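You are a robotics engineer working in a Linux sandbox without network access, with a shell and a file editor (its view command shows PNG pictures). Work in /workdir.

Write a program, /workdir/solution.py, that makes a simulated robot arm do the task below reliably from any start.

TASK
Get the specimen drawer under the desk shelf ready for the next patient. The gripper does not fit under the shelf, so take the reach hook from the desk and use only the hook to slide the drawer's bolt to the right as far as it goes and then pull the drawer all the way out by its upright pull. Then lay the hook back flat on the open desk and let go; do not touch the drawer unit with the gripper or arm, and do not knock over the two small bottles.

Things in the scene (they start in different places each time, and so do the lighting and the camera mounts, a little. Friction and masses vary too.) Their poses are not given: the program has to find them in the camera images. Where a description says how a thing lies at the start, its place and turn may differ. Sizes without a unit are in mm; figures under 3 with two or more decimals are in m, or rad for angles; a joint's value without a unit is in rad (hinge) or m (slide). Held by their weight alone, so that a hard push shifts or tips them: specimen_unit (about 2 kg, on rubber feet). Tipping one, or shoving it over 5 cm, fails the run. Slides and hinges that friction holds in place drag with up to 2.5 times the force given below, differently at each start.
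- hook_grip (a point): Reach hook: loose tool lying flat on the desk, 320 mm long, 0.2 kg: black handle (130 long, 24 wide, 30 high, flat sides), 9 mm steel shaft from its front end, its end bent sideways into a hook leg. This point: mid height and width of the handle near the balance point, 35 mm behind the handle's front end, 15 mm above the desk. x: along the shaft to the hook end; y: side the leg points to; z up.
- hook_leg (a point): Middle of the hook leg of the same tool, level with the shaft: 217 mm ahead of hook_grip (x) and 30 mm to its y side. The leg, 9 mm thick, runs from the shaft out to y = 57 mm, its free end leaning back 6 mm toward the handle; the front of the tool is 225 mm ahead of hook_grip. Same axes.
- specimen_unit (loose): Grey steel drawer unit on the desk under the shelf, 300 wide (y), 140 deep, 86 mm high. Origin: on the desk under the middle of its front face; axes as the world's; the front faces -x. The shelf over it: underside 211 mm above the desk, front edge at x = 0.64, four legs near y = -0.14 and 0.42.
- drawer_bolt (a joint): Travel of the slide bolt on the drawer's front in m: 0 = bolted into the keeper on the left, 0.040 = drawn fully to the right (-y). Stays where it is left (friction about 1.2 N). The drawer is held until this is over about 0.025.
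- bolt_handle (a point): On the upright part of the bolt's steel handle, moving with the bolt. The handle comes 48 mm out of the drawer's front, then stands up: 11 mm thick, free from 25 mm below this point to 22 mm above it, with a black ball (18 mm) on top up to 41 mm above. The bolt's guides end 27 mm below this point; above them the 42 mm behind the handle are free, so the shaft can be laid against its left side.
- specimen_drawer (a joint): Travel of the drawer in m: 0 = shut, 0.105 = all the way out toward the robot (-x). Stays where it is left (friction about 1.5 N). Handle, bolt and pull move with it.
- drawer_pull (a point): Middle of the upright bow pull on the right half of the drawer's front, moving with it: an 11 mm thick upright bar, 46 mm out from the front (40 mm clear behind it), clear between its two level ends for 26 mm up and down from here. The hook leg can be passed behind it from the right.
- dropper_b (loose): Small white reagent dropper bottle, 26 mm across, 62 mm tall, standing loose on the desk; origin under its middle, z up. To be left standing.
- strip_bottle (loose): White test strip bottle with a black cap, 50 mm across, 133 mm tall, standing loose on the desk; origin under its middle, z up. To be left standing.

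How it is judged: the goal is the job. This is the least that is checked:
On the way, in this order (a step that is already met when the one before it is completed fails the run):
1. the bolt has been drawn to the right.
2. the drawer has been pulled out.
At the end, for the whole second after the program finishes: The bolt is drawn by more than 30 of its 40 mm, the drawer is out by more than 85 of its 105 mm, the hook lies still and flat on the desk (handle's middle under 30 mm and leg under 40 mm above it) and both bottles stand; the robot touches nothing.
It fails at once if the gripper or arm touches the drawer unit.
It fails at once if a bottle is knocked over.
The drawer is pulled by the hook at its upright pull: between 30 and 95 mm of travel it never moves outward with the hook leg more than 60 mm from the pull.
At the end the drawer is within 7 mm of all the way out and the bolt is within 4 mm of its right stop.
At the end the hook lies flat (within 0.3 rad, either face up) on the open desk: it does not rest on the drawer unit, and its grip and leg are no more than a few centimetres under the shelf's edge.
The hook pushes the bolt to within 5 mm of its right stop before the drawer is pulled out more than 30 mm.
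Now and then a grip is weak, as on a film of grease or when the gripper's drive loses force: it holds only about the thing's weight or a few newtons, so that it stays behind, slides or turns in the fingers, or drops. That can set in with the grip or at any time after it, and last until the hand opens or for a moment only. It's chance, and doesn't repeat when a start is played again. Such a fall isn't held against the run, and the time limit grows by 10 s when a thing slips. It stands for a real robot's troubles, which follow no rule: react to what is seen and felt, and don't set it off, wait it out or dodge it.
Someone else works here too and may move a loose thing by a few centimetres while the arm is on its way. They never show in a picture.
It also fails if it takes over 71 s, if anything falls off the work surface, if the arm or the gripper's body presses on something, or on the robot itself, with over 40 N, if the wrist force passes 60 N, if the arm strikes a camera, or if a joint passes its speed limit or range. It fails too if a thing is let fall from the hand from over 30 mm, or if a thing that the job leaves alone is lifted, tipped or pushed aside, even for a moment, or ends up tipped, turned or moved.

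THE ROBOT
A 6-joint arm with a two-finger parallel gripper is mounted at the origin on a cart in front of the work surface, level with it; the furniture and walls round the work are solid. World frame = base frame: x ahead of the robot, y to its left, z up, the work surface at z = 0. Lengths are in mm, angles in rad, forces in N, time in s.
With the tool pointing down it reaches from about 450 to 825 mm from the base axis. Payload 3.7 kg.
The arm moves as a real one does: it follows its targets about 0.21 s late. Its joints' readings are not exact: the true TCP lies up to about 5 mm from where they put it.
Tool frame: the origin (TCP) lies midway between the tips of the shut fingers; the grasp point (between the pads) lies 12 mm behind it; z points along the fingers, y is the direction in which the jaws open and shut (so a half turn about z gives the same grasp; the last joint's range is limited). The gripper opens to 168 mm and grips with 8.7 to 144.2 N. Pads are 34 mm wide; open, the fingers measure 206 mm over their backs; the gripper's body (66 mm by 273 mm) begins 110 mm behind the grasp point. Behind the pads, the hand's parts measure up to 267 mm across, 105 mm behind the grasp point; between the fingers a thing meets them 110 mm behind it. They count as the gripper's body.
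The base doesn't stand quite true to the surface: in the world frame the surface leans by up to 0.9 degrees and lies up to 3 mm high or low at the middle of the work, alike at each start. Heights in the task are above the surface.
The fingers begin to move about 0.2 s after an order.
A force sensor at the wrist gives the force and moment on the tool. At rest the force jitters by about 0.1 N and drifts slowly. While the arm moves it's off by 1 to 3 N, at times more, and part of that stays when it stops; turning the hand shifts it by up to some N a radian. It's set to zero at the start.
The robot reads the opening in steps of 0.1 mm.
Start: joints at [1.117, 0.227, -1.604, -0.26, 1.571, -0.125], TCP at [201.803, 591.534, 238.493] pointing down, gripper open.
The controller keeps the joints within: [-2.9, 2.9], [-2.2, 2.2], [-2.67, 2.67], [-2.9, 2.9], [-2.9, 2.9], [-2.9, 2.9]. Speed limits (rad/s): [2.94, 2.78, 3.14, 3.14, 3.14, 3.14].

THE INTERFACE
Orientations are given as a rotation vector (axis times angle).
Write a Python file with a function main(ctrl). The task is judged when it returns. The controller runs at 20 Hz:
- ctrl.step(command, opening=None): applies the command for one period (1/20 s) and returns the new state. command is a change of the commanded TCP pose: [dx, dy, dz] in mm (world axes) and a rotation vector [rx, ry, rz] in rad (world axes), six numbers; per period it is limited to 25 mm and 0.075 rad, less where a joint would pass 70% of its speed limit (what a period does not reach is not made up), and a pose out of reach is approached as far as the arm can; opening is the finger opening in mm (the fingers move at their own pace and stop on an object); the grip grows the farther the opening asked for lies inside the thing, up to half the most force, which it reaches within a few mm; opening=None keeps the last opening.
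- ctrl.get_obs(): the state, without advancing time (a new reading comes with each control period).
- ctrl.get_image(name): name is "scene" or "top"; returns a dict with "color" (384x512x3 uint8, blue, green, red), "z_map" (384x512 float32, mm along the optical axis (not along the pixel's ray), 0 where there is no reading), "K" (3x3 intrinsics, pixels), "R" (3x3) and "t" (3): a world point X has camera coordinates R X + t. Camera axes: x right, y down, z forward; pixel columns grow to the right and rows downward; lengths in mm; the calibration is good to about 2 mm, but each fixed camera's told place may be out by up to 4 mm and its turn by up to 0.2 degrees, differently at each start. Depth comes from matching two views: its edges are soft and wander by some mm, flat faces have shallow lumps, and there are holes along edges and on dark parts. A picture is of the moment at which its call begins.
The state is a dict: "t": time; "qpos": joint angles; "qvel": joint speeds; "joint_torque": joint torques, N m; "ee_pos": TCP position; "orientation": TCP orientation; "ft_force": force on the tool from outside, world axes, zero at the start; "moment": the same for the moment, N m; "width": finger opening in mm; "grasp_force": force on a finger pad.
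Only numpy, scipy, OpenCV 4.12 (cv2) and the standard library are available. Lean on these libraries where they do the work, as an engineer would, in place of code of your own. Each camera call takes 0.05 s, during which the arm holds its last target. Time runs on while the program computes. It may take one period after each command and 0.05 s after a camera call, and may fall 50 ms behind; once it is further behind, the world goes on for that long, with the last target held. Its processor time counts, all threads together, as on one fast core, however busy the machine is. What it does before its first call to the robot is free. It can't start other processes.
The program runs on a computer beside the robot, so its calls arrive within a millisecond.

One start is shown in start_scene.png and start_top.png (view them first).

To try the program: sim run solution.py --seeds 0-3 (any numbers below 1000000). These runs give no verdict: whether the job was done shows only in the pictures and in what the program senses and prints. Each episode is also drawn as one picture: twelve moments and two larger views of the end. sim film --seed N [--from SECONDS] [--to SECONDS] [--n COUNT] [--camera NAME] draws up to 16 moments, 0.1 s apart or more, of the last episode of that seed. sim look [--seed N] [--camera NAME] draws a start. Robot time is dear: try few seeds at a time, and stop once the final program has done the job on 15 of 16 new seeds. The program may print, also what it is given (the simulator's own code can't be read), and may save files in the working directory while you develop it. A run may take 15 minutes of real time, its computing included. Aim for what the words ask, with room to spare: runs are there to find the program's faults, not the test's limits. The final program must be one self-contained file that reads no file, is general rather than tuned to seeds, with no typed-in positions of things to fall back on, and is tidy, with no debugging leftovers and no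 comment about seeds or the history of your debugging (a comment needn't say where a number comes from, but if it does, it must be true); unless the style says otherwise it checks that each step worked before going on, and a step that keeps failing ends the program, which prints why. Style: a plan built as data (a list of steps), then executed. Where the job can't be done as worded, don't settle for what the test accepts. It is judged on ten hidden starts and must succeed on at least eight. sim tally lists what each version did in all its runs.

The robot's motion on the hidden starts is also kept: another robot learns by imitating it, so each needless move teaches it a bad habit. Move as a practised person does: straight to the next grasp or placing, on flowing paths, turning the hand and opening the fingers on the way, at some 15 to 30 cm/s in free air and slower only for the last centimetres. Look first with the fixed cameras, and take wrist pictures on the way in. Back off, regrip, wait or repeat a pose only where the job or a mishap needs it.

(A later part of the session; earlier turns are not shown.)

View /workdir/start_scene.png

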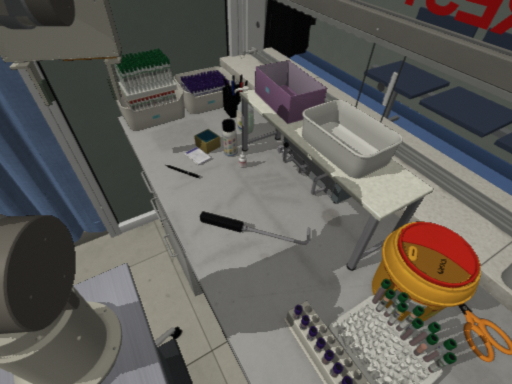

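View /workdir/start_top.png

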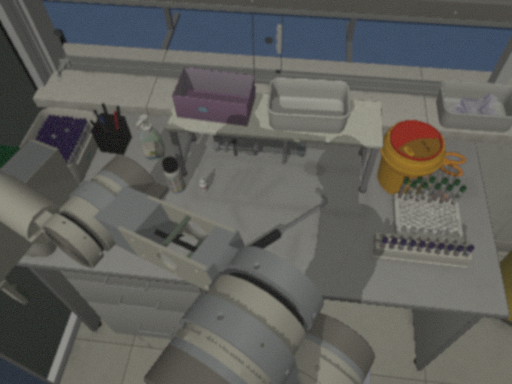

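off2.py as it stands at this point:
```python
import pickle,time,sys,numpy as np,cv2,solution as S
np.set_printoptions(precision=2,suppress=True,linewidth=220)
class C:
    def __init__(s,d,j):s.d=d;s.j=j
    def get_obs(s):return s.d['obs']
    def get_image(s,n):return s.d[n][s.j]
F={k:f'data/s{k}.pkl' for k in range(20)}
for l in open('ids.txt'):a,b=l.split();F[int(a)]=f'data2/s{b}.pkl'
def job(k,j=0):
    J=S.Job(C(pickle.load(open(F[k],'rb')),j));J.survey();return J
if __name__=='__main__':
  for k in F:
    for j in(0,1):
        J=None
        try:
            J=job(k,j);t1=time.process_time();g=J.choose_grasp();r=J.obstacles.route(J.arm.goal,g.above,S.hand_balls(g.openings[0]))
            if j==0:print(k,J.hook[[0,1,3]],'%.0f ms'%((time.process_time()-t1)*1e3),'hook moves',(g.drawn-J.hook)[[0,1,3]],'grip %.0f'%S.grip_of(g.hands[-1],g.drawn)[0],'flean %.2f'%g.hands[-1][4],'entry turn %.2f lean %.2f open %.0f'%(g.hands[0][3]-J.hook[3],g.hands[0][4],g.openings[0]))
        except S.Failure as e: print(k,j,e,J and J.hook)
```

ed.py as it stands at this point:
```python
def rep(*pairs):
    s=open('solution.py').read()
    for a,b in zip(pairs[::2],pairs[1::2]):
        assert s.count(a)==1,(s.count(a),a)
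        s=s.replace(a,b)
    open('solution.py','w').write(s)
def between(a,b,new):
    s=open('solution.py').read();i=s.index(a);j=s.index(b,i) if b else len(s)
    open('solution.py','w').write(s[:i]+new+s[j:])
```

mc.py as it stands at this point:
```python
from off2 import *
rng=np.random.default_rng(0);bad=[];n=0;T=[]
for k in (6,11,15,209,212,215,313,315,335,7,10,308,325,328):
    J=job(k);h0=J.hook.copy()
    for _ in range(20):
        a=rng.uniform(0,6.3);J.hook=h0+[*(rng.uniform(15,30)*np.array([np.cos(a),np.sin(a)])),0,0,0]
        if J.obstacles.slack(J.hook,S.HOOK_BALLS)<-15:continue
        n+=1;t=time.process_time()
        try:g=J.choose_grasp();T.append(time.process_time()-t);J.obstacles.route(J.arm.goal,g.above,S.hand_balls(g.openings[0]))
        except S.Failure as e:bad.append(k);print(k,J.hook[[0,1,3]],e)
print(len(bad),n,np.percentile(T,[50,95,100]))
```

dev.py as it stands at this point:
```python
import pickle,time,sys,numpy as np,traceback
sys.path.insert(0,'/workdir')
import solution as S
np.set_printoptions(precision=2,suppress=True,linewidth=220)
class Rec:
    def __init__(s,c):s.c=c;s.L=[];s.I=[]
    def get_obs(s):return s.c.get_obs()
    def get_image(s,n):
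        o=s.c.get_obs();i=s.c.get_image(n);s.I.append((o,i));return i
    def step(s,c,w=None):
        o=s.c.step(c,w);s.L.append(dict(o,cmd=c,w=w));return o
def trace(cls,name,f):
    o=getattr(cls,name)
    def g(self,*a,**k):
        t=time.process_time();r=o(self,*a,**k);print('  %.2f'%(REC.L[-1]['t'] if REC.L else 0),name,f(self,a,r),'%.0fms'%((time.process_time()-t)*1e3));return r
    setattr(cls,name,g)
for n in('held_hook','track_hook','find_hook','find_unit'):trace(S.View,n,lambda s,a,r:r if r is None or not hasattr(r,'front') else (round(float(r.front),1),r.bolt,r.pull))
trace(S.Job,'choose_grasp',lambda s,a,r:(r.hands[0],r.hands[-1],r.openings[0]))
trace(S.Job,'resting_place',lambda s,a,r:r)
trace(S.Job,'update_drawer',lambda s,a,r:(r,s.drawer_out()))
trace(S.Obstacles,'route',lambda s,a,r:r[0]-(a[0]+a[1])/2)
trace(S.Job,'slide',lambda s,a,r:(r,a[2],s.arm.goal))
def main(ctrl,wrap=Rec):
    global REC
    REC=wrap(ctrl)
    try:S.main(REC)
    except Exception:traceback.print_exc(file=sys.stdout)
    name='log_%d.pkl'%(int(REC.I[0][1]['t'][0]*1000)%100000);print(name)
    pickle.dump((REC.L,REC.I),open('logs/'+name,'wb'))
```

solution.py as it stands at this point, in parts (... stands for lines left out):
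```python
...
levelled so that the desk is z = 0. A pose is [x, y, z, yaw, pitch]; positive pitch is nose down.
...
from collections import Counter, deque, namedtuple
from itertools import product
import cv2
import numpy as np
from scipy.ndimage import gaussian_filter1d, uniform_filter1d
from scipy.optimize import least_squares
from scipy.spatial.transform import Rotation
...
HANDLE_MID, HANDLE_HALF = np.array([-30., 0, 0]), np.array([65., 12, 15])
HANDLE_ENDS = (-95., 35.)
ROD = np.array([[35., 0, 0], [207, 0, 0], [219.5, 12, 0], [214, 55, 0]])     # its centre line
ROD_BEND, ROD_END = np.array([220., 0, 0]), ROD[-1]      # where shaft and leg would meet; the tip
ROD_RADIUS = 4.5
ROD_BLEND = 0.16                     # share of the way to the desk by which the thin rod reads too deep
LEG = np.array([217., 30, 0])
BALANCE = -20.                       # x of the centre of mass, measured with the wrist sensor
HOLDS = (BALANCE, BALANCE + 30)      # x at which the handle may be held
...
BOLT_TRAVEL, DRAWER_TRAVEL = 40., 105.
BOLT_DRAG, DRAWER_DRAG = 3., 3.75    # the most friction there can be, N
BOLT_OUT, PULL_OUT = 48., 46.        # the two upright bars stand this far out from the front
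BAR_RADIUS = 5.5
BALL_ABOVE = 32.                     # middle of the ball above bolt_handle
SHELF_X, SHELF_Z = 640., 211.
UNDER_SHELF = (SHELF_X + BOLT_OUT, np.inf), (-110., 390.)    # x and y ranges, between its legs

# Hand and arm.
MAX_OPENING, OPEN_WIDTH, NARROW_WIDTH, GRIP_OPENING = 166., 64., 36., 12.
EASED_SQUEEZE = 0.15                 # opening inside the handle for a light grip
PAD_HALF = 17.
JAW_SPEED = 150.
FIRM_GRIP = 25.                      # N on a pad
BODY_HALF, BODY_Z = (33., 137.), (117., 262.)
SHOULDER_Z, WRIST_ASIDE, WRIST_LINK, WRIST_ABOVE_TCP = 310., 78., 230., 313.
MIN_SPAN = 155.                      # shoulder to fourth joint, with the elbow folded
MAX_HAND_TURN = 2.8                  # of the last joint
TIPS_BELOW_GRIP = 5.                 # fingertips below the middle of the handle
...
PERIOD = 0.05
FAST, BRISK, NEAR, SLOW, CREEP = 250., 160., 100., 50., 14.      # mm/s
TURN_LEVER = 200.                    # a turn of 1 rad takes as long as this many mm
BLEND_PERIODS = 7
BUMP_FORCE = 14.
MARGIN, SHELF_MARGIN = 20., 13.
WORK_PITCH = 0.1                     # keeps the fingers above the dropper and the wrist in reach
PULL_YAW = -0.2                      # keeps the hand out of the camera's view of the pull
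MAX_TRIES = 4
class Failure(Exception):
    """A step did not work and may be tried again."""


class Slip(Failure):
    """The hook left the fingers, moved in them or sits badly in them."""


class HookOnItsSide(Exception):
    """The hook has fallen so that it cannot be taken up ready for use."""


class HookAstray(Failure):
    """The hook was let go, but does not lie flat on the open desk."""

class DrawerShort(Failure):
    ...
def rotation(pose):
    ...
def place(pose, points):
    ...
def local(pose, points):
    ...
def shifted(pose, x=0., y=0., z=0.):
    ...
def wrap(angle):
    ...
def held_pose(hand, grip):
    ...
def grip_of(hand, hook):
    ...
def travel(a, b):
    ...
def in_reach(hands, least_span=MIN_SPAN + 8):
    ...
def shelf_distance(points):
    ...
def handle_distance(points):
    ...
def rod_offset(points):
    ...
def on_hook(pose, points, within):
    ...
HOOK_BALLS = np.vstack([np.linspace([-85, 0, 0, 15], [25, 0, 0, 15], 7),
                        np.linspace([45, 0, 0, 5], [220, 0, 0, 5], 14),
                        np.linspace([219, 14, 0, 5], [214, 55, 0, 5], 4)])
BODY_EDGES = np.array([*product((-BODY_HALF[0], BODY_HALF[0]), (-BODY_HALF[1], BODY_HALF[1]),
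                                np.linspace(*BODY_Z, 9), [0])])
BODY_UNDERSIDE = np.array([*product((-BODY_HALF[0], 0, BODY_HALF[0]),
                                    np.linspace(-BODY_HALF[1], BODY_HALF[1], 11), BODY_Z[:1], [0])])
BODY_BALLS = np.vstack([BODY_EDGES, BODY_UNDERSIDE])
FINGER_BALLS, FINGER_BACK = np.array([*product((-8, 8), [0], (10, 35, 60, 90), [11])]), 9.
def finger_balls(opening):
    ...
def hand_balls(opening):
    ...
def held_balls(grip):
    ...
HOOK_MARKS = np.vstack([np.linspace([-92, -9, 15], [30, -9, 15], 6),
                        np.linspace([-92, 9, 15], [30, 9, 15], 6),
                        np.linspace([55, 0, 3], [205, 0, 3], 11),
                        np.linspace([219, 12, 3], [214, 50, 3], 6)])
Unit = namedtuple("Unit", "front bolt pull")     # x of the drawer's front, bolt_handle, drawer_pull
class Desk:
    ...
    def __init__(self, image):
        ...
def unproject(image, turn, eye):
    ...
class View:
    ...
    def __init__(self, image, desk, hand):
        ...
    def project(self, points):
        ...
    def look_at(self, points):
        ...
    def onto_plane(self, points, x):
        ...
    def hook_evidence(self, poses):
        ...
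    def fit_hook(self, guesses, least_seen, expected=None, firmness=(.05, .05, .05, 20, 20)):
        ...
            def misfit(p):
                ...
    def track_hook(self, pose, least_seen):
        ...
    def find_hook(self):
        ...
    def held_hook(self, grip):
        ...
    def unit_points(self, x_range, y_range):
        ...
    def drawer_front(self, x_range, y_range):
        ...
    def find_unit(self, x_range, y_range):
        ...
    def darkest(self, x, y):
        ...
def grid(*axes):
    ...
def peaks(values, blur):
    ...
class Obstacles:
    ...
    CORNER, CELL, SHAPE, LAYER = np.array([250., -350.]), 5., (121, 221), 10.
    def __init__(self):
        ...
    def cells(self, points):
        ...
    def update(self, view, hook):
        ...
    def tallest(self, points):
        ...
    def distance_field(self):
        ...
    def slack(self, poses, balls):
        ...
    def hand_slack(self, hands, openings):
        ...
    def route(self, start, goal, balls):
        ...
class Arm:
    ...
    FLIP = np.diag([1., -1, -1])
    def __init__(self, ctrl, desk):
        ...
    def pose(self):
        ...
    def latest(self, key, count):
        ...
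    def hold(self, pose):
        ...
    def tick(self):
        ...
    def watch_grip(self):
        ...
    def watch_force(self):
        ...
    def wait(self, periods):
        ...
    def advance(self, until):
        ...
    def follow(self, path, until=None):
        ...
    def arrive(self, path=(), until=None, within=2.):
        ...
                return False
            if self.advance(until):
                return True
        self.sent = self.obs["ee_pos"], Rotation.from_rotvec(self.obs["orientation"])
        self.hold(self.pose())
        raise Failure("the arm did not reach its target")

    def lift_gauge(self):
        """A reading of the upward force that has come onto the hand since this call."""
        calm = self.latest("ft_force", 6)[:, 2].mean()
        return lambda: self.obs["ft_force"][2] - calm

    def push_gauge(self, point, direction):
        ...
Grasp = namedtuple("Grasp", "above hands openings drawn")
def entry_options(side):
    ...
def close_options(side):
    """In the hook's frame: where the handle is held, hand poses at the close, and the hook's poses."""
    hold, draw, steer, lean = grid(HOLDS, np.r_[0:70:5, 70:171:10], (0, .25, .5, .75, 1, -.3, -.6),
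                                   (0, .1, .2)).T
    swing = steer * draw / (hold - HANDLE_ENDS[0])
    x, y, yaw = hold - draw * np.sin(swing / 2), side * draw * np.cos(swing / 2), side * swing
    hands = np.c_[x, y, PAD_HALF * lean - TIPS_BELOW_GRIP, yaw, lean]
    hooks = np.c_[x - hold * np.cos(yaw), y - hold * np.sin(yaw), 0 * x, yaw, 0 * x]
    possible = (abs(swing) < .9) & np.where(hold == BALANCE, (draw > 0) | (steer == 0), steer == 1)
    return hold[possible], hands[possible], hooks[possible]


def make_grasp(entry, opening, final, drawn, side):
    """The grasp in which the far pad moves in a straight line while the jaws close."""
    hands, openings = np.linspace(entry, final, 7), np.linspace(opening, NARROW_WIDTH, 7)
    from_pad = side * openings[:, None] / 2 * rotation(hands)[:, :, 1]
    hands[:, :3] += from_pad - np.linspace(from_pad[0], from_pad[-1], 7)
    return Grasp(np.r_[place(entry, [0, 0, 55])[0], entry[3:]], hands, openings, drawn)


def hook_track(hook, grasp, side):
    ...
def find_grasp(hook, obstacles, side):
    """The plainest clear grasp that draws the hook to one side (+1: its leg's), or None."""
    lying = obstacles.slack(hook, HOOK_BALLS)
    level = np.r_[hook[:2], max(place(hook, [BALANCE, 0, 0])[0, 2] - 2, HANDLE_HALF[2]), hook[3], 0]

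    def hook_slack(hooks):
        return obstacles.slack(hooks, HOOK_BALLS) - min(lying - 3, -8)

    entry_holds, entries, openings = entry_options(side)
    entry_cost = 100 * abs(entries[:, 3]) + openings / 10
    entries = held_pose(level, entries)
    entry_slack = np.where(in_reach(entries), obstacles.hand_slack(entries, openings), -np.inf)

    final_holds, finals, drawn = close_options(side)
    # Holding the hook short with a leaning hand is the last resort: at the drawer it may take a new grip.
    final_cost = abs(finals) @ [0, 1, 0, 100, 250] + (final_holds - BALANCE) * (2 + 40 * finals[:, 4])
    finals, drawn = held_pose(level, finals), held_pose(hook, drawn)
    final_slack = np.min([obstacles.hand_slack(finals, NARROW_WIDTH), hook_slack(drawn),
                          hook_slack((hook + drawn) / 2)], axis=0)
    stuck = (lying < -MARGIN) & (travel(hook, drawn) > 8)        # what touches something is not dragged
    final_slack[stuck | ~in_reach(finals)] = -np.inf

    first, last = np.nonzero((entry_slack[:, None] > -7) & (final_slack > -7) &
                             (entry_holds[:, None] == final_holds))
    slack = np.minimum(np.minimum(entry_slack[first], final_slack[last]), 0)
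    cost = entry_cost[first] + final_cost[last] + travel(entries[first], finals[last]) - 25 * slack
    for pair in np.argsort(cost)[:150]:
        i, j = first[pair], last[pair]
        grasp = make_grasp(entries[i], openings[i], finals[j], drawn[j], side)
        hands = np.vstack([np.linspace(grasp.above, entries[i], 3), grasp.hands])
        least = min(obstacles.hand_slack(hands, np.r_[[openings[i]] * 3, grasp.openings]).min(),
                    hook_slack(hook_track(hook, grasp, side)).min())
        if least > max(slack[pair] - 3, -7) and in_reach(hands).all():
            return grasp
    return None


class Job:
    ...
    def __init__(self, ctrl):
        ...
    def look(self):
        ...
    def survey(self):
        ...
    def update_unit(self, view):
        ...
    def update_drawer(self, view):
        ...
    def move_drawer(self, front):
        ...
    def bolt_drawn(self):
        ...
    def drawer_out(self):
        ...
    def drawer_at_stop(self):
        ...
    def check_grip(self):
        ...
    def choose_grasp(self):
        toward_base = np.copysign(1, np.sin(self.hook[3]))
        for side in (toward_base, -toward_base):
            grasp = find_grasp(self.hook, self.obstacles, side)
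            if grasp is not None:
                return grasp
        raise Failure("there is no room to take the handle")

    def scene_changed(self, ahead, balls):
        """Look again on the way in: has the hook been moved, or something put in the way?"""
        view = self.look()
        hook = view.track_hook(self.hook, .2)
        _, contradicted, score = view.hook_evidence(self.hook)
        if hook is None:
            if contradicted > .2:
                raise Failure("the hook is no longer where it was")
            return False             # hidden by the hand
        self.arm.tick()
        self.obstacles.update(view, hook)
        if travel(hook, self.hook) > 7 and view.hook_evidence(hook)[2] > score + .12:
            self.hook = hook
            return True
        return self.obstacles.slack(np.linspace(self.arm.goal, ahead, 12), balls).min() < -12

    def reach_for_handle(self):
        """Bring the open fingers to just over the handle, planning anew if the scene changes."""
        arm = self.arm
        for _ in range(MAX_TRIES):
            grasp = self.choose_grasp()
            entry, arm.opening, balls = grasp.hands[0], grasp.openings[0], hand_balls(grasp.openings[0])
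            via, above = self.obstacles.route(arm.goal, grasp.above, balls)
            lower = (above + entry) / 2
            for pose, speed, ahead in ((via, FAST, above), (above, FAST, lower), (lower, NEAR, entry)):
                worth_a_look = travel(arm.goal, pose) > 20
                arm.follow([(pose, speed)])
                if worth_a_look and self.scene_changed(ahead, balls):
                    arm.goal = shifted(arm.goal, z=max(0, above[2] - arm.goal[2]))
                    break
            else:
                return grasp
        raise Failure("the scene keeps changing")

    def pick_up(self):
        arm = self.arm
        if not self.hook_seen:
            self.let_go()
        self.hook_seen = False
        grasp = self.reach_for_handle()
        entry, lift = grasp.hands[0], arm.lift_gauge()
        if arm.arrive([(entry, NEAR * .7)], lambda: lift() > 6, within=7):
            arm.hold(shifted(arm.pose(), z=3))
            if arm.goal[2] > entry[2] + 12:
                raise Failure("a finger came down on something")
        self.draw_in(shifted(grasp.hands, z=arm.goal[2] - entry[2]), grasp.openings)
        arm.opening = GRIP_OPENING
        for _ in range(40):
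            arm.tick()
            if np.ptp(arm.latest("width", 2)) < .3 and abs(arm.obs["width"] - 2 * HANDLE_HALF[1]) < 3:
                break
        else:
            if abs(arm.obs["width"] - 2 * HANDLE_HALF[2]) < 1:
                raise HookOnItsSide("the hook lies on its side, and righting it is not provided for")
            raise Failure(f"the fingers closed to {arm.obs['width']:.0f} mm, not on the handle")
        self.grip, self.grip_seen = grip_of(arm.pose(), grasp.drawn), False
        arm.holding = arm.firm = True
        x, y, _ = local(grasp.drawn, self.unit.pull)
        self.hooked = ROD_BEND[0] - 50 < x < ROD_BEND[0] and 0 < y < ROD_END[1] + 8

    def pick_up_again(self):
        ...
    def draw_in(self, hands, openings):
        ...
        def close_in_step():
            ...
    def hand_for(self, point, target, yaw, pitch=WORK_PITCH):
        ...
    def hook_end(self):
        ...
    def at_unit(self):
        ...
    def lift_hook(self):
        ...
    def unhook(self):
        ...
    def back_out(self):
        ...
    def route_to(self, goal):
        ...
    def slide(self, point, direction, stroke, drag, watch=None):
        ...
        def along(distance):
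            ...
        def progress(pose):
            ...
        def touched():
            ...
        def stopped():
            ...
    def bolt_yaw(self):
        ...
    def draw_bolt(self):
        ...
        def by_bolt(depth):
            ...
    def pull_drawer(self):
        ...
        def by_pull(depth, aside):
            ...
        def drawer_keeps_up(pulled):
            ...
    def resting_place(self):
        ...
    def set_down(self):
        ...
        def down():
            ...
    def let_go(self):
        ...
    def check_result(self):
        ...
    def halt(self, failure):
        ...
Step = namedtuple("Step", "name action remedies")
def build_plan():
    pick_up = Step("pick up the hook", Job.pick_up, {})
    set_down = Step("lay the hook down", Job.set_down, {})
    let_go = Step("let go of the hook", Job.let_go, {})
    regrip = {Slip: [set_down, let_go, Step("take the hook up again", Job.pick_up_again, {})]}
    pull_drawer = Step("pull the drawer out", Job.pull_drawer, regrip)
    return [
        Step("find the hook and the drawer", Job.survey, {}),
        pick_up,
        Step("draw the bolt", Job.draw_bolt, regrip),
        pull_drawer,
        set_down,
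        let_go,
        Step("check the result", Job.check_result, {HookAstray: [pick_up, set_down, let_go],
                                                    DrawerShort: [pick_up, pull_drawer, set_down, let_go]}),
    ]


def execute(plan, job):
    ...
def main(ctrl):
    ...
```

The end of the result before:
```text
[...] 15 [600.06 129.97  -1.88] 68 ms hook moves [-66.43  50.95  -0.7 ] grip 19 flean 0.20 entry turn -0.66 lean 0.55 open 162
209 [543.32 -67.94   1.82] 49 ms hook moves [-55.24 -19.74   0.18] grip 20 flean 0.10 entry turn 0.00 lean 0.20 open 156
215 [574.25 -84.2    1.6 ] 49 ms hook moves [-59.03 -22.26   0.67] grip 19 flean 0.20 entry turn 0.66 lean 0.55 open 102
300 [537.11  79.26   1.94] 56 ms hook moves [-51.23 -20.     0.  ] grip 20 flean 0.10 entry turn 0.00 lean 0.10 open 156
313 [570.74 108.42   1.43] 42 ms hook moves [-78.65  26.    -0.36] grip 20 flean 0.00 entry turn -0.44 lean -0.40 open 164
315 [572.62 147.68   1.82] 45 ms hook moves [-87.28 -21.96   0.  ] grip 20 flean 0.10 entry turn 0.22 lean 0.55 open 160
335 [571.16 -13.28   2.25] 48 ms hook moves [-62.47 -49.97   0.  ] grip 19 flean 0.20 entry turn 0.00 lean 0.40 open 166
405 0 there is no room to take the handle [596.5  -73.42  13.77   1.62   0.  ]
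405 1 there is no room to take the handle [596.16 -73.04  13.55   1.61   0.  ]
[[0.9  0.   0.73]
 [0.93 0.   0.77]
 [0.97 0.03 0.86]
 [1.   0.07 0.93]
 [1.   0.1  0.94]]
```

```bash
cd /workdir && cat > n2.py <<'E'
from off2 import *
J=job(405);h=J.hook;O=J.obstacles;level=np.r_[h[:2],15,h[3],0]
ho,E,op=S.entry_options(1);W=S.held_pose(level,E);s=O.hand_slack(W,op);r=S.in_reach(W)
for i in np.argsort(-s)[:10]:print(ho[i],W[i],op[i],s[i],r[i])
ho,Fi,D=S.close_options(1);W=S.held_pose(level,Fi);D=S.held_pose(h,D);s=O.hand_slack(W,36);r=S.in_reach(W);hs=np.minimum(O.slack(D,S.HOOK_BALLS),O.slack((D+h)/2,S.HOOK_BALLS))+8
print(O.slack(h,S.HOOK_BALLS))
for i in np.argsort(-np.minimum(s,hs))[:25]:print(ho[i],W[i],'%.0f %.0f'%(s[i],hs[i]),r[i])
E
python3 n2.py
```

```text
10.0 [ 589.33 -126.49   16.8     2.5     0.4 ] 162.6795764469363 -6.191863659732206 True
10.0 [ 582.22 -107.53   19.35    2.28    0.55] 141.69029581245982 -7.451274872538647 True
10.0 [ 592.34 -122.49   16.8     2.5     0.4 ] 152.6795764469363 -7.4748187571025255 True
10.0 [ 595.47 -121.3    19.35    2.5     0.55] 149.93756117395193 -8.819660186767578 True
10.0 [ 598.48 -117.3    19.35    2.5     0.55] 139.93756117395193 -8.819660186767578 True
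10.0 [ 578.42 -110.77   19.35    2.28    0.55] 151.69029581245982 -9.031002044677734 True
-20.0 [ 599.83 -147.27   19.35    2.5     0.55] 139.93756117395193 -10.0 False
10.0 [ 592.46 -125.29   19.35    2.5     0.55] 159.93756117395193 -10.0 True
10.0 [ 595.35 -118.5    16.8     2.5     0.4 ] 142.6795764469363 -10.48352534797732 True
-20.0 [ 583.58 -137.5    19.35    2.28    0.55] 141.69029581245982 -11.0 True
5.9844970703125
-20.0 [470.39 -65.68  10.     1.1    0.  ] 20 13 True
-20.0 [495.87 -51.08  10.     0.74   0.  ] 13 19 True
-20.0 [461.25 -60.82  11.7    1.06   0.1 ] 17 12 True
-20.0 [461.25 -60.82  10.     1.06   0.  ] 30 12 True
10.0 [523.2  -96.49  13.4    2.38   0.2 ] 10 16 True
-20.0 [434.74 -43.99  13.4    0.94   0.2 ] 32 10 True
-20.0 [434.74 -43.99  10.     0.94   0.  ] 54 10 True
-20.0 [434.74 -43.99  11.7    0.94   0.1 ] 47 10 True
-20.0 [479.67 -70.16  10.     1.14   0.  ] 9 9 True
10.0 [ 515.96 -104.48   11.7     2.47    0.1 ] 9 17 False
10.0 [ 515.96 -104.48   13.4     2.47    0.2 ] 9 17 True
-20.0 [452.25 -55.58  10.     1.02   0.  ] 41 8 True
-20.0 [452.25 -55.58  13.4    1.02   0.2 ] 14 8 True
-20.0 [452.25 -55.58  11.7    1.02   0.1 ] 27 8 True
-20.0 [470.39 -65.68  11.7    1.1    0.1 ] 8 13 True
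-20.0 [ 539.7  -123.32   13.4     2.48    0.2 ] 8 17 False
-20.0 [443.41 -49.97  13.4    0.98   0.2 ] 23 6 True
-20.0 [443.41 -49.97  10.     0.98   0.  ] 52 6 True
-20.0 [443.41 -49.97  11.7    0.98   0.1 ] 37 6 True
-20.0 [461.25 -60.82  13.4    1.06   0.2 ] 5 12 True
-20.0 [ 499.64 -114.42   13.4     1.95    0.2 ] 2 4 True
-20.0 [503.63 -58.65  10.     0.82   0.  ] 1 20 True
10.0 [ 515.96 -104.48   10.      2.47    0.  ] 0 17 False
10.0 [523.2  -96.49  11.7    2.38   0.1 ] -1 16 True
-20.0 [489.08 -74.26  10.     1.18   0.  ] -1 6 True
```

```bash
cd /workdir && cp solution.py prev3.bak && python3 - <<'E'
from ed import *
rep('''    possible = (abs(swing) < .9) & np.where(hold == BALANCE, (draw > 0) | (steer == 0), steer == 1)
''','''    # A hand that both holds the hook short and leans would meet the shelf at the drawer.
    possible = (abs(swing) < .9) & np.where(hold == BALANCE, (draw > 0) | (steer == 0),
                                            (steer == 1) & (lean == 0))
''',"""    # Holding the hook short with a leaning hand is the last resort: at the drawer it may take a new grip.
    final_cost = abs(finals) @ [0, 1, 0, 100, 250] + (final_holds - BALANCE) * (2 + 40 * finals[:, 4])
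""","    final_cost = abs(finals) @ [0, 1, 0, 100, 250] + 2 * (final_holds - BALANCE)\n",
'''class HookOnItsSide(Exception):''','''class NoRoom(Failure):
    """The hand has no room at the handle where the hook lies."""


class HookOnItsSide(Exception):''',
'''        raise Failure("there is no room to take the handle")
''','''        raise NoRoom("there is no room to take the handle")

    def choose_drag(self):
        """A pinch of the leg, and the shortest clear drag that leaves the hand room over the handle."""
        hook, obstacles = self.hook, self.obstacles
        leg = ROD_END - ROD[-2]
        yaw = wrap(2 * (hook[3] + np.arctan2(leg[1], leg[0]))) / 2
        pinch = place(hook, ROD_END - PAD_HALF * leg / np.linalg.norm(leg))[0]
        over_handle = held_pose(hook, [BALANCE, 0, -TIPS_BELOW_GRIP, 0, 0])
        drags = grid(np.arange(-180, -19, 10), np.arange(-100, 121, 10), [0], [0], [0])
        drags = drags[in_reach(over_handle + drags) & (obstacles.hand_slack(over_handle + drags, OPEN_WIDTH) > 4)]
        wanted = min(obstacles.slack(hook, HOOK_BALLS) - 3, 0)
        for lean, drag in product((0, -.2, -.4), drags[np.argsort(np.linalg.norm(drags, axis=1))]):
            entry = np.r_[pinch[:2], HANDLE_HALF[2] - 6 + PAD_HALF * abs(lean) / 2, yaw, lean]
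            hands = np.linspace(entry, entry + drag, 8)
            if obstacles.slack(np.linspace(hook, hook + drag, 12), HOOK_BALLS).min() > wanted and \\
                    obstacles.hand_slack(hands, PINCH_WIDTH).min() > 0 and in_reach(hands).all():
                return Grasp(backed_off(entry), hands, [PINCH_WIDTH], hook + drag)
        raise Failure("there is no room to take the hook's handle or its leg")
''',
'''    return Grasp(np.r_[place(entry, [0, 0, 55])[0], entry[3:]], hands, openings, drawn)''','''    return Grasp(backed_off(entry), hands, openings, drawn)''',
'''def make_grasp(''','''def backed_off(hand):
    return np.r_[place(hand, [0, 0, 55])[0], hand[3:]]


def make_grasp(''',
'''    def reach_for_handle(self):
        """Bring the open fingers to just over the handle, planning anew if the scene changes."""
''','''    def reach_for_hook(self, choose):
        """Bring the open fingers to just over the hook, choosing the grasp anew if the scene changes."""
''',"            grasp = self.choose_grasp()\n","            grasp = choose()\n",
"MAX_OPENING, OPEN_WIDTH, NARROW_WIDTH, GRIP_OPENING = 166., 64., 36., 12.","MAX_OPENING, OPEN_WIDTH, PINCH_WIDTH, NARROW_WIDTH = 166., 64., 50., 36.",
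'''    pick_up = Step("pick up the hook", Job.pick_up, {})
    set_down = Step("lay the hook down", Job.set_down, {})
    let_go = Step("let go of the hook", Job.let_go, {})
    regrip = {Slip: [set_down, let_go, Step("take the hook up again", Job.pick_up_again, {})]}
''','''    set_down = Step("lay the hook down", Job.set_down, {})
    let_go = Step("let go of the hook", Job.let_go, {})
    make_room = {NoRoom: [Step("drag the hook into the open", Job.drag_out, {}), let_go]}
    pick_up = Step("pick up the hook", Job.pick_up, make_room)
    regrip = {Slip: [set_down, let_go, Step("take the hook up again", Job.pick_up_again, make_room)]}
''')
between("    def pick_up(self):","        self.grip, self.grip_seen = grip_of(arm.pose(), grasp.drawn), False",'''    def come_down(self, choose):
        """Bring the open fingers down around the hook; returns the grasp at the height reached."""
        arm = self.arm
        if not self.hook_seen:
            self.let_go()
        grasp = self.reach_for_hook(choose)
        self.hook_seen = False
        entry, lift = grasp.hands[0], arm.lift_gauge()
        if arm.arrive([(entry, NEAR * .7)], lambda: lift() > 6, within=7):
            arm.hold(shifted(arm.pose(), z=3))
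            if arm.goal[2] > entry[2] + 12:
                raise Failure("a finger came down on something")
        return grasp._replace(hands=shifted(grasp.hands, z=arm.goal[2] - entry[2]))

    def drag_out(self):
        grasp = self.come_down(self.choose_drag)
        if not self.arm.close_on(2 * ROD_RADIUS):
            raise Failure("the fingers did not close on the hook's leg")
        self.hook = grasp.drawn
        self.arm.arrive([(shifted(grasp.hands[1], z=2), NEAR), (shifted(grasp.hands[-1], z=2), BRISK)], within=8)

    def pick_up(self):
        arm = self.arm
        grasp = self.come_down(self.choose_grasp)
        self.draw_in(grasp.hands, grasp.openings)
        if not arm.close_on(2 * HANDLE_HALF[1]):
            if abs(arm.obs["width"] - 2 * HANDLE_HALF[2]) < 1:
                raise HookOnItsSide("the hook lies on its side, and righting it is not provided for")
            raise Failure(f"the fingers closed to {arm.obs['width']:.0f} mm, not on the handle")
''')
rep('''    def lift_gauge(self):''','''    def close_on(self, width):
        """Grip firmly; True once the fingers have come to rest on a thing of this width."""
        self.opening = width / 2
        for _ in range(40):
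            self.tick()
            if np.ptp(self.latest("width", 2)) < .3 and abs(self.obs["width"] - width) < 3:
                return True
        return False

    def lift_gauge(self):''',
'''            if contradicted > .2:
                raise''','''            if contradicted > .2:
                self.hook_seen = False
                raise''')
E
grep -n GRIP_OPENING solution.py; awk 'length>112' solution.py
sed -i 's/try:g=J.choose_grasp();T/try:g=ch(J);T/; s/^rng=/def ch(J):\n    try:return J.choose_grasp()\n    except S.NoRoom:\n        g=J.choose_drag();print("drag",J.hook[[0,1,3]],g.hands[0],(g.drawn-J.hook)[:2]);return g\nrng=/; s/for k in (6,/for k in (405,6,/' mc.py; python3 mc.py
```

```text
        drags = drags[in_reach(over_handle + drags) & (obstacles.hand_slack(over_handle + drags, OPEN_WIDTH) > 4)]
        self.arm.arrive([(shifted(grasp.hands[1], z=2), NEAR), (shifted(grasp.hands[-1], z=2), BRISK)], within=8)
drag [611.24 -69.53   1.62] [563.39 144.69   9.     0.17   0.  ] [-130.   20.]
drag [607.97 -99.72   1.62] [560.12 114.5    9.     0.17   0.  ] [-130.   60.]
drag [602.73 -87.11   1.62] [554.89 127.11   9.     0.17   0.  ] [-120.   50.]
drag [606.36 -85.38   1.62] [558.51 128.83   9.     0.17   0.  ] [-130.   40.]
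drag [594.47 -90.94   1.62] [546.62 123.28   9.     0.17   0.  ] [-120.   60.]
drag [611.84 -90.72   1.62] [564.   123.5    9.     0.17   0.  ] [-130.   40.]
drag [613.1  -70.43   1.62] [565.25 143.79   9.     0.17   0.  ] [-130.   20.]
drag [587.01 -96.28   1.62] [539.16 117.93   9.     0.17   0.  ] [-110.   70.]
drag [588.86 -92.8    1.62] [541.02 121.41   9.     0.17   0.  ] [-110.   60.]
drag [613.52 -54.     1.62] [565.67 160.22   9.     0.17   0.  ] [-130.    0.]
drag [615.27 -81.33   1.62] [567.42 132.89   9.     0.17   0.  ] [-140.   30.]
drag [ 532.49 -111.69    1.96] [416.05  74.38   9.     0.51   0.  ] [-60. 110.]
drag [ 524.44 -117.47    1.96] [408.01  68.6    9.     0.51   0.  ] [-50. 120.]
drag [ 552.42 -106.38    1.96] [435.99  79.69   9.     0.51   0.  ] [-80. 110.]
drag [ 540.72 -116.47    1.96] [424.29  69.6    9.     0.51   0.  ] [-70. 120.]
drag [ 532.53 -111.91    1.96] [416.1   74.16   9.     0.51   0.  ] [-60. 110.]
15 [623.04 125.38  -1.88] there is no room to take the hook's handle or its leg
15 [620.   125.06  -1.88] there is no room to take the hook's handle or its leg
drag [626.4  137.29  -1.88] [598.01 -80.36  10.7   -0.18  -0.2 ] [-150.    0.]
15 [620.49 131.25  -1.88] there is no room to take the hook's handle or its leg
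15 [621.86 141.75  -1.88] there is no room to take the hook's handle or its leg
drag [559.33 -98.7    1.59] [518.12 116.88   9.     0.14   0.  ] [-80.  80.]
drag [ 559.33 -110.72    1.59] [518.12 104.86   9.     0.14   0.  ] [-80.  90.]
drag [ 566.44 -108.66    1.59] [525.23 106.92   9.     0.14   0.  ] [-90.  90.]
drag [ 558.34 -103.54    1.59] [517.13 112.04   9.     0.14   0.  ] [-80.  90.]
drag [ 560.54 -112.93    1.59] [519.33 102.65   9.     0.14   0.  ] [-80.  80.]
drag [ 581.52 -105.19    1.6 ] [537.49 109.83   9.     0.15   0.  ] [-100.   80.]
drag [ 583.89 -106.22    1.6 ] [539.86 108.81   9.     0.15   0.  ] [-100.   80.]
drag [ 558.39 -108.13    1.6 ] [514.36 106.9    9.     0.15   0.  ] [-80. 100.]
drag [599.48 -73.2    1.6 ] [555.45 141.83   9.     0.15   0.  ] [-120.   40.]
drag [600.96 -84.75   1.6 ] [556.93 130.27   9.     0.15   0.  ] [-120.   50.]
drag [586.12 -95.37   1.6 ] [542.09 119.66   9.     0.15   0.  ] [-110.   60.]
drag [ 567.62 -110.2     1.6 ] [523.59 104.82   9.     0.15   0.  ] [-90.  90.]
drag [ 580.53 -103.01    1.6 ] [536.5  112.02   9.     0.15   0.  ] [-100.   70.]
drag [ 579.79 -101.72    1.6 ] [535.76 113.3    9.     0.15   0.  ] [-100.   70.]
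drag [ 573.61 -111.97    1.6 ] [529.58 103.06   9.     0.15   0.  ] [-90.  90.]
drag [ 587.46 -110.83    1.6 ] [543.43 104.2    9.     0.15   0.  ] [-110.   90.]
drag [ 586.37 -101.79    1.6 ] [542.34 113.24   9.     0.15   0.  ] [-110.   70.]
drag [603.67 -87.48   1.6 ] [559.64 127.54   9.     0.15   0.  ] [-120.   50.]
4 299 [0.04 0.08 0.1 ]
```

```bash
cd /workdir && python3 - <<'E'
from ed import *
rep('''                self.hook_seen = False
                raise''','''                raise''','''        grasp = self.reach_for_hook(choose)
        self.hook_seen = False
''','''        self.hook_seen = False
        grasp = self.reach_for_hook(choose)
''','''        drags = drags[in_reach(over_handle + drags) & (obstacles.hand_slack(over_handle + drags, OPEN_WIDTH) > 4)]
''','''        after = held_pose(hook, [BALANCE, 0, -TIPS_BELOW_GRIP, 0, 0]) + drags
        drags = drags[in_reach(after) & (obstacles.hand_slack(after, OPEN_WIDTH) > 4)]
''','''        over_handle = held_pose(hook, [BALANCE, 0, -TIPS_BELOW_GRIP, 0, 0])
''','','''        self.arm.arrive([(shifted(grasp.hands[1], z=2), NEAR), (shifted(grasp.hands[-1], z=2), BRISK)], within=8)
''','''        hands = shifted(grasp.hands, z=2)
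        self.arm.arrive([(hands[1], NEAR), (hands[-1], BRISK)], within=8)
''')
E
awk 'length>112' solution.py; sed -i "s/^trace(S.Job,'resting_place'/trace(S.Job,'choose_drag',lambda s,a,r:(r.hands[0],r.hands[-1]))\n&/" dev.py; sim run dev.py --seeds 405 2>&1 | cut -c1-200 | grep -v route
```

```text
seed 405: ran (24.61 s, 0.16 s of it while the program computed)
  peaks (forces smoothed over 0.04 s; joint_speed as a share of its limit): {'wrist_N': 21.66, 'joint_speed': 0.41}
  printed:
      0.00 find_hook [596.5  -73.42  13.77   1.62   0.  ] 173ms
      0.00 find_unit (762.6, array([714.64, 194.65,  71.77]), array([716.64,  36.73,  46.32])) 9ms
    Trying again to pick up the hook: there is no room to take the handle.
      0.00 track_hook [596.19 -73.55  14.21   1.61   0.01] 27ms
      0.00 find_unit (761.9, array([713.88, 193.84,  72.64]), array([715.88,  36.63,  47.54])) 8ms
      0.00 choose_drag (array([548.62, 140.72,   9.  ,   0.17,   0.  ]), array([428.62, 180.72,   9.  ,   0.17,   0.  ])) 20ms
      1.51 track_hook [596.32 -73.37  14.41   1.62   0.  ] 32ms
      2.86 track_hook [596.06 -72.69  13.83   1.62   0.  ] 36ms
      3.21 track_hook [595.87 -73.94  13.79   1.62   0.  ] 28ms
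      7.01 track_hook [474.56 -36.7   14.75   1.61   0.  ] 24ms
      7.01 find_unit (762.4, array([714.41, 194.56,  71.76]), array([716.41,  36.56,  46.74])) 4ms
      7.01 choose_grasp (array([475.3 , -56.69,  10.  ,   1.61,   0.  ]), array([475.3 , -56.69,  10.  ,   1.61,   0.  ]), np.float64(64.0)) 80ms
      7.81 track_hook [474.45 -37.45  14.17   1.6    0.  ] 32ms
      8.66 track_hook [473.5  -34.27  14.4    1.61  -0.  ] 32ms
      9.01 track_hook [473.52 -34.71  13.07   1.62   0.01] 32ms
      11.36 find_unit None 4ms
      12.71 held_hook [21.73 -2.89  3.68  0.    0.  ] 16ms
      12.71 find_unit (762.2, array([714.2 , 194.35,  72.07]), array([716.2 ,  36.17,  47.71])) 7ms
      14.96 slide ((True, np.float64(39.81967610451346)), np.float64(40.0), array([498.41, 168.74,  92.94,   0.  ,   0.1 ])) 103ms
      15.01 find_unit (762.6, array([714.59, 156.39,  70.68]), array([716.59,  37.39,  45.63])) 4ms
      16.46 held_hook [20.43 -3.1   3.45  0.   -0.01] 20ms
      16.46 find_unit (763.2, array([715.17, 157.53,  69.71]), array([717.17,  37.71,  48.12])) 4ms
      18.36 update_drawer (True, np.float32(25.42041)) 4ms
      18.81 update_drawer (True, np.float32(63.173584)) 4ms
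      20.11 slide ((True, np.float64(106.31965255511386)), np.float32(105.0), array([383.92,  61.02,  66.13,  -0.2 ,   0.1 ])) 190ms
      20.16 update_drawer (True, np.float32(105.33026)) 0ms
      20.56 resting_place [404.92   7.79  11.77  -0.68   0.01] 21ms
      23.26 track_hook [422.62  -8.45  13.82  -0.67  -0.  ] 36ms
      23.26 update_drawer (True, np.float32(105.153564)) 4ms
    Done: bolt pushed 37 mm to its stop, drawer out 105 mm.
    log_13244.pkl
seed 405 drawn, picture: /workdir/pics/film_172_405.png
1 run
```

View /workdir/pics/film_172_405.png

```bash
cd /workdir && sed -n '/^# -* the job/,/# -- working with the hook/p' solution.py
```

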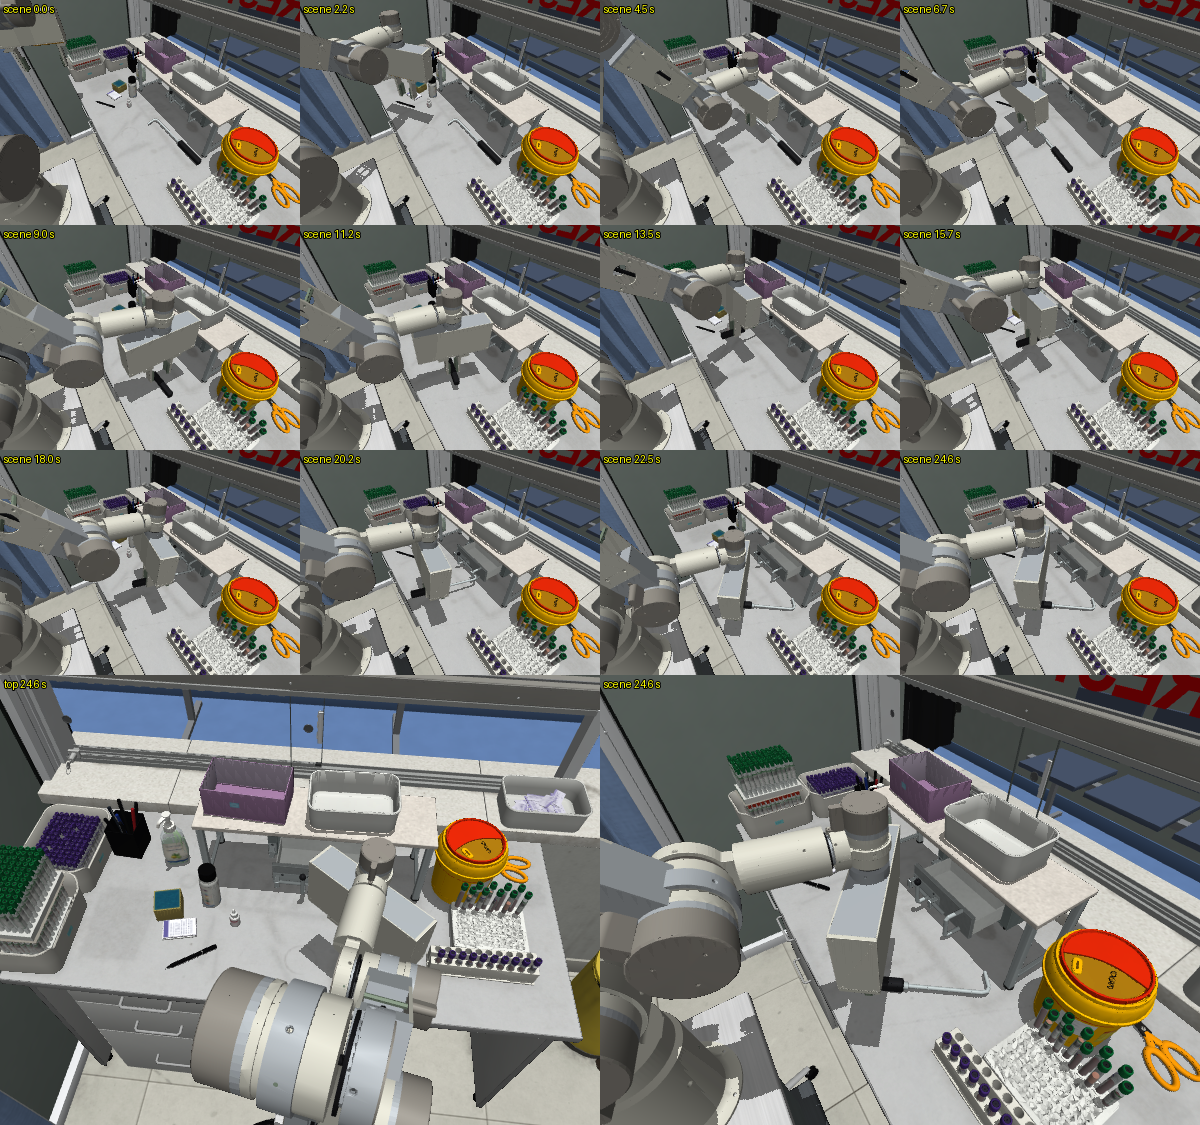

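```text
# ---------------------------------------------------------------- the job

# Near the shelf the hand's long body has no room over the handle. The hand then comes down off
# centre with one finger just behind the handle, turned and leaning if need be, and draws the hook
# in as the jaws close. A pad that covers the balance point can also steer the hook round; one
# ahead of that point swings the hook about the handle's rear end.

# The hand's pose over the handle; its poses and openings from entry to close; where the hook then lies.
Grasp = namedtuple("Grasp", "above hands openings drawn")


def entry_options(side):
    """In the hook's frame: where the handle is held, hand poses around it, and their openings."""
    hold, turn, lean, offset = grid(HOLDS, np.arange(-4, 5) * .22, (0, .1, .2, .4, .55, -.2, -.4, -.55),
                                    np.arange(0, 61, 5)).T
    behind = HANDLE_HALF[1] + 11 + (PAD_HALF + 20 * abs(lean)) * abs(np.sin(turn))
    half = behind / np.cos(turn) + offset
    hands = np.c_[hold - side * half * np.sin(turn), side * (half * np.cos(turn) - behind),
                  PAD_HALF * abs(lean) - TIPS_BELOW_GRIP, turn, lean]
    possible = 2 * half <= MAX_OPENING
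    return hold[possible], hands[possible], np.maximum(2 * half, OPEN_WIDTH)[possible]


def close_options(side):
    """In the hook's frame: where the handle is held, hand poses at the close, and the hook's poses."""
    hold, draw, steer, lean = grid(HOLDS, np.r_[0:70:5, 70:171:10], (0, .25, .5, .75, 1, -.3, -.6),
                                   (0, .1, .2)).T
    swing = steer * draw / (hold - HANDLE_ENDS[0])
    x, y, yaw = hold - draw * np.sin(swing / 2), side * draw * np.cos(swing / 2), side * swing
    hands = np.c_[x, y, PAD_HALF * lean - TIPS_BELOW_GRIP, yaw, lean]
    hooks = np.c_[x - hold * np.cos(yaw), y - hold * np.sin(yaw), 0 * x, yaw, 0 * x]
    # A hand that both holds the hook short and leans would meet the shelf at the drawer.
    possible = (abs(swing) < .9) & np.where(hold == BALANCE, (draw > 0) | (steer == 0),
                                            (steer == 1) & (lean == 0))
    return hold[possible], hands[possible], hooks[possible]


def backed_off(hand):
    return np.r_[place(hand, [0, 0, 55])[0], hand[3:]]


def make_grasp(entry, opening, final, drawn, side):
    """The grasp in which the far pad moves in a straight line while the jaws close."""
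    hands, openings = np.linspace(entry, final, 7), np.linspace(opening, NARROW_WIDTH, 7)
    from_pad = side * openings[:, None] / 2 * rotation(hands)[:, :, 1]
    hands[:, :3] += from_pad - np.linspace(from_pad[0], from_pad[-1], 7)
    return Grasp(backed_off(entry), hands, openings, drawn)


def hook_track(hook, grasp, side):
    """The hook's poses while it is drawn in: it pivots on an end of its handle to line up with the pad."""
    hooks = np.linspace(hook, grasp.drawn, len(grasp.hands))
    centres = place(hooks, [BALANCE, 0, 0])[:, 0]
    pushed = np.linalg.norm(centres - centres[0], axis=1)
    hooks[:, 3] = hook[3] + side * np.clip(side * (grasp.hands[:, 3] - hook[3]),
                                           *(pushed / (BALANCE - end) for end in HANDLE_ENDS[::-1]))
    hooks[:, :3] += centres - place(hooks, [BALANCE, 0, 0])[:, 0]
    return hooks


def find_grasp(hook, obstacles, side):
    """The plainest clear grasp that draws the hook to one side (+1: its leg's), or None."""
    lying = obstacles.slack(hook, HOOK_BALLS)
    level = np.r_[hook[:2], max(place(hook, [BALANCE, 0, 0])[0, 2] - 2, HANDLE_HALF[2]), hook[3], 0]

    def hook_slack(hooks):
        return obstacles.slack(hooks, HOOK_BALLS) - min(lying - 3, -8)

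    entry_holds, entries, openings = entry_options(side)
    entry_cost = 100 * abs(entries[:, 3]) + openings / 10
    entries = held_pose(level, entries)
    entry_slack = np.where(in_reach(entries), obstacles.hand_slack(entries, openings), -np.inf)

    final_holds, finals, drawn = close_options(side)
    final_cost = abs(finals) @ [0, 1, 0, 100, 250] + 2 * (final_holds - BALANCE)
    finals, drawn = held_pose(level, finals), held_pose(hook, drawn)
    final_slack = np.min([obstacles.hand_slack(finals, NARROW_WIDTH), hook_slack(drawn),
                          hook_slack((hook + drawn) / 2)], axis=0)
    stuck = (lying < -MARGIN) & (travel(hook, drawn) > 8)        # what touches something is not dragged
    final_slack[stuck | ~in_reach(finals)] = -np.inf

    first, last = np.nonzero((entry_slack[:, None] > -7) & (final_slack > -7) &
                             (entry_holds[:, None] == final_holds))
    slack = np.minimum(np.minimum(entry_slack[first], final_slack[last]), 0)
    cost = entry_cost[first] + final_cost[last] + travel(entries[first], finals[last]) - 25 * slack
    for pair in np.argsort(cost)[:150]:
        i, j = first[pair], last[pair]
        grasp = make_grasp(entries[i], openings[i], finals[j], drawn[j], side)
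        hands = np.vstack([np.linspace(grasp.above, entries[i], 3), grasp.hands])
        least = min(obstacles.hand_slack(hands, np.r_[[openings[i]] * 3, grasp.openings]).min(),
                    hook_slack(hook_track(hook, grasp, side)).min())
        if least > max(slack[pair] - 3, -7) and in_reach(hands).all():
            return grasp
    return None


class Job:
    """What is known about the scene, and the steps that change it."""

    def __init__(self, ctrl):
        self.ctrl = ctrl
        self.obstacles = Obstacles()
        self.desk = self.arm = None
        self.hook = None             # pose in which the hook last lay
        self.hook_seen = False       # and it has not been reached for since it was seen there
        self.grip = None             # pose of the hook in the hand
        self.grip_seen = False       # the grip is measured, not just planned
        self.hooked = False          # the leg is behind the pull
        self.unit = None
        self.bolted = None           # the unit before the bolt was pushed
        self.shut_front = None       # x of the drawer's front before it was pulled

    # -- looking

    def look(self):
        return View(self.ctrl.get_image("scene"), self.desk, self.arm.pose())

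    def survey(self):
        image = self.ctrl.get_image("scene")
        self.desk = Desk(image)
        self.arm = Arm(self.ctrl, self.desk)
        view = View(image, self.desk, self.arm.pose())
        self.hook, self.unit = view.find_hook(), view.find_unit(*UNDER_SHELF)
        if self.hook is None:
            raise Failure("the hook is not seen")
        if self.unit is None:
            raise Failure("the drawer's bolt and pull are not seen")
        self.hook_seen = True
        self.obstacles.update(view, self.hook)

    def update_unit(self, view):
        """Take the shut unit's place from this picture; False if it is not in full view."""
        unit = view.find_unit(*UNDER_SHELF) if self.shut_front is None else None
        if unit is None:
            return False
        # With the hand in the way, something else can pass for the bolt: it must fit what is known.
        drawn = (self.unit.bolt - self.unit.pull - unit.bolt + unit.pull)[1]
        most = BOLT_TRAVEL + 4 if self.bolted else 10
        if abs(unit.bolt[2] - self.unit.bolt[2]) > 8 or not -10 < drawn < most:
            return False
        self.unit = unit
        return True

    def update_drawer(self, view):
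        """Take the drawer's travel from the part of its front around the pull."""
        x, y = self.unit.front, self.unit.pull[1]
        front = view.drawer_front((self.shut_front - DRAWER_TRAVEL - 20, x + 45), (y - 35, y + 80))
        if front is None:
            return False
        if front > x + 12:
            # With the front hidden, the drawer's inside can pass for it: its old place must be seen empty.
            beyond = view.look_at(grid([x], y + np.arange(-35, 81, 5), np.arange(25, 66, 10)))[1]
            if np.mean((beyond > 6) & (beyond < 5e3)) < .2:
                return False
        self.move_drawer(front)
        return True

    def move_drawer(self, front):
        shift = np.array([front - self.unit.front, 0, 0])
        self.unit = Unit(front, self.unit.bolt + shift, self.unit.pull + shift)

    def bolt_drawn(self):
        """The bolt's travel since it was first pushed; the pull shows if the whole unit has moved."""
        unit_moved = self.unit.pull[1] - self.bolted.pull[1]
        return self.bolted.bolt[1] - self.unit.bolt[1] + (unit_moved if abs(unit_moved) > 9 else 0)

    def drawer_out(self):
        return 0. if self.shut_front is None else self.shut_front - self.unit.front

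    def drawer_at_stop(self):
        return self.drawer_out() > DRAWER_TRAVEL - 3

    def check_grip(self):
        """Measure where the hook sits in the hand; a shift since the last time is a slip."""
        for _ in range(3):
            view = self.look()
            grip = view.held_hook(self.grip)
            if grip is not None:
                break
            self.arm.wait(2)
        else:
            raise Slip("the hook is not seen in the hand")
        shift = np.linalg.norm(place(grip, LEG) - place(self.grip, LEG))
        allowed = 14 if self.grip_seen else 35
        self.grip, self.grip_seen = grip, True
        if shift > allowed:
            raise Slip(f"the hook's leg shifted {shift:.0f} mm in the hand")
        return view

    # -- picking the hook up

    def choose_grasp(self):
        toward_base = np.copysign(1, np.sin(self.hook[3]))
        for side in (toward_base, -toward_base):
            grasp = find_grasp(self.hook, self.obstacles, side)
            if grasp is not None:
                return grasp
        raise NoRoom("there is no room to take the handle")

    def choose_drag(self):
        """A pinch of the leg, and the shortest clear drag that leaves the hand room over the handle."""
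        hook, obstacles = self.hook, self.obstacles
        leg = ROD_END - ROD[-2]
        yaw = wrap(2 * (hook[3] + np.arctan2(leg[1], leg[0]))) / 2
        pinch = place(hook, ROD_END - PAD_HALF * leg / np.linalg.norm(leg))[0]
        drags = grid(np.arange(-180, -19, 10), np.arange(-100, 121, 10), [0], [0], [0])
        after = held_pose(hook, [BALANCE, 0, -TIPS_BELOW_GRIP, 0, 0]) + drags
        drags = drags[in_reach(after) & (obstacles.hand_slack(after, OPEN_WIDTH) > 4)]
        wanted = min(obstacles.slack(hook, HOOK_BALLS) - 3, 0)
        for lean, drag in product((0, -.2, -.4), drags[np.argsort(np.linalg.norm(drags, axis=1))]):
            entry = np.r_[pinch[:2], HANDLE_HALF[2] - 6 + PAD_HALF * abs(lean) / 2, yaw, lean]
            hands = np.linspace(entry, entry + drag, 8)
            if obstacles.slack(np.linspace(hook, hook + drag, 12), HOOK_BALLS).min() > wanted and \
                    obstacles.hand_slack(hands, PINCH_WIDTH).min() > 0 and in_reach(hands).all():
                return Grasp(backed_off(entry), hands, [PINCH_WIDTH], hook + drag)
        raise Failure("there is no room to take the hook's handle or its leg")

    def scene_changed(self, ahead, balls):
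        """Look again on the way in: has the hook been moved, or something put in the way?"""
        view = self.look()
        hook = view.track_hook(self.hook, .2)
        _, contradicted, score = view.hook_evidence(self.hook)
        if hook is None:
            if contradicted > .2:
                raise Failure("the hook is no longer where it was")
            return False             # hidden by the hand
        self.arm.tick()
        self.obstacles.update(view, hook)
        if travel(hook, self.hook) > 7 and view.hook_evidence(hook)[2] > score + .12:
            self.hook = hook
            return True
        return self.obstacles.slack(np.linspace(self.arm.goal, ahead, 12), balls).min() < -12

    def reach_for_hook(self, choose):
        """Bring the open fingers to just over the hook, choosing the grasp anew if the scene changes."""
        arm = self.arm
        for _ in range(MAX_TRIES):
            grasp = choose()
            entry, arm.opening, balls = grasp.hands[0], grasp.openings[0], hand_balls(grasp.openings[0])
            via, above = self.obstacles.route(arm.goal, grasp.above, balls)
            lower = (above + entry) / 2
            for pose, speed, ahead in ((via, FAST, above), (above, FAST, lower), (lower, NEAR, entry)):
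                worth_a_look = travel(arm.goal, pose) > 20
                arm.follow([(pose, speed)])
                if worth_a_look and self.scene_changed(ahead, balls):
                    arm.goal = shifted(arm.goal, z=max(0, above[2] - arm.goal[2]))
                    break
            else:
                return grasp
        raise Failure("the scene keeps changing")

    def come_down(self, choose):
        """Bring the open fingers down around the hook; returns the grasp at the height reached."""
        arm = self.arm
        if not self.hook_seen:
            self.let_go()
        self.hook_seen = False
        grasp = self.reach_for_hook(choose)
        entry, lift = grasp.hands[0], arm.lift_gauge()
        if arm.arrive([(entry, NEAR * .7)], lambda: lift() > 6, within=7):
            arm.hold(shifted(arm.pose(), z=3))
            if arm.goal[2] > entry[2] + 12:
                raise Failure("a finger came down on something")
        return grasp._replace(hands=shifted(grasp.hands, z=arm.goal[2] - entry[2]))

    def drag_out(self):
        grasp = self.come_down(self.choose_drag)
        if not self.arm.close_on(2 * ROD_RADIUS):
            raise Failure("the fingers did not close on the hook's leg")
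        self.hook = grasp.drawn
        hands = shifted(grasp.hands, z=2)
        self.arm.arrive([(hands[1], NEAR), (hands[-1], BRISK)], within=8)

    def pick_up(self):
        arm = self.arm
        grasp = self.come_down(self.choose_grasp)
        self.draw_in(grasp.hands, grasp.openings)
        if not arm.close_on(2 * HANDLE_HALF[1]):
            if abs(arm.obs["width"] - 2 * HANDLE_HALF[2]) < 1:
                raise HookOnItsSide("the hook lies on its side, and righting it is not provided for")
            raise Failure(f"the fingers closed to {arm.obs['width']:.0f} mm, not on the handle")
        self.grip, self.grip_seen = grip_of(arm.pose(), grasp.drawn), False
        arm.holding = arm.firm = True
        x, y, _ = local(grasp.drawn, self.unit.pull)
        self.hooked = ROD_BEND[0] - 50 < x < ROD_BEND[0] and 0 < y < ROD_END[1] + 8

    def pick_up_again(self):
        if not self.drawer_at_stop():
            self.pick_up()

    def draw_in(self, hands, openings):
        """Move through the grasp's poses with the jaws closing in step."""
        arm = self.arm
        to_go = travel(hands, hands[-1])

        def close_in_step():
            arm.opening = np.interp(travel(arm.target, hands[-1]), to_go[::-1], openings[::-1])

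        if to_go[0] > 3:
            speed = min(BRISK, to_go[0] * JAW_SPEED / np.ptp(openings))
            arm.follow([(hand, speed) for hand in hands[1:]], close_in_step)

    # -- working with the hook
```

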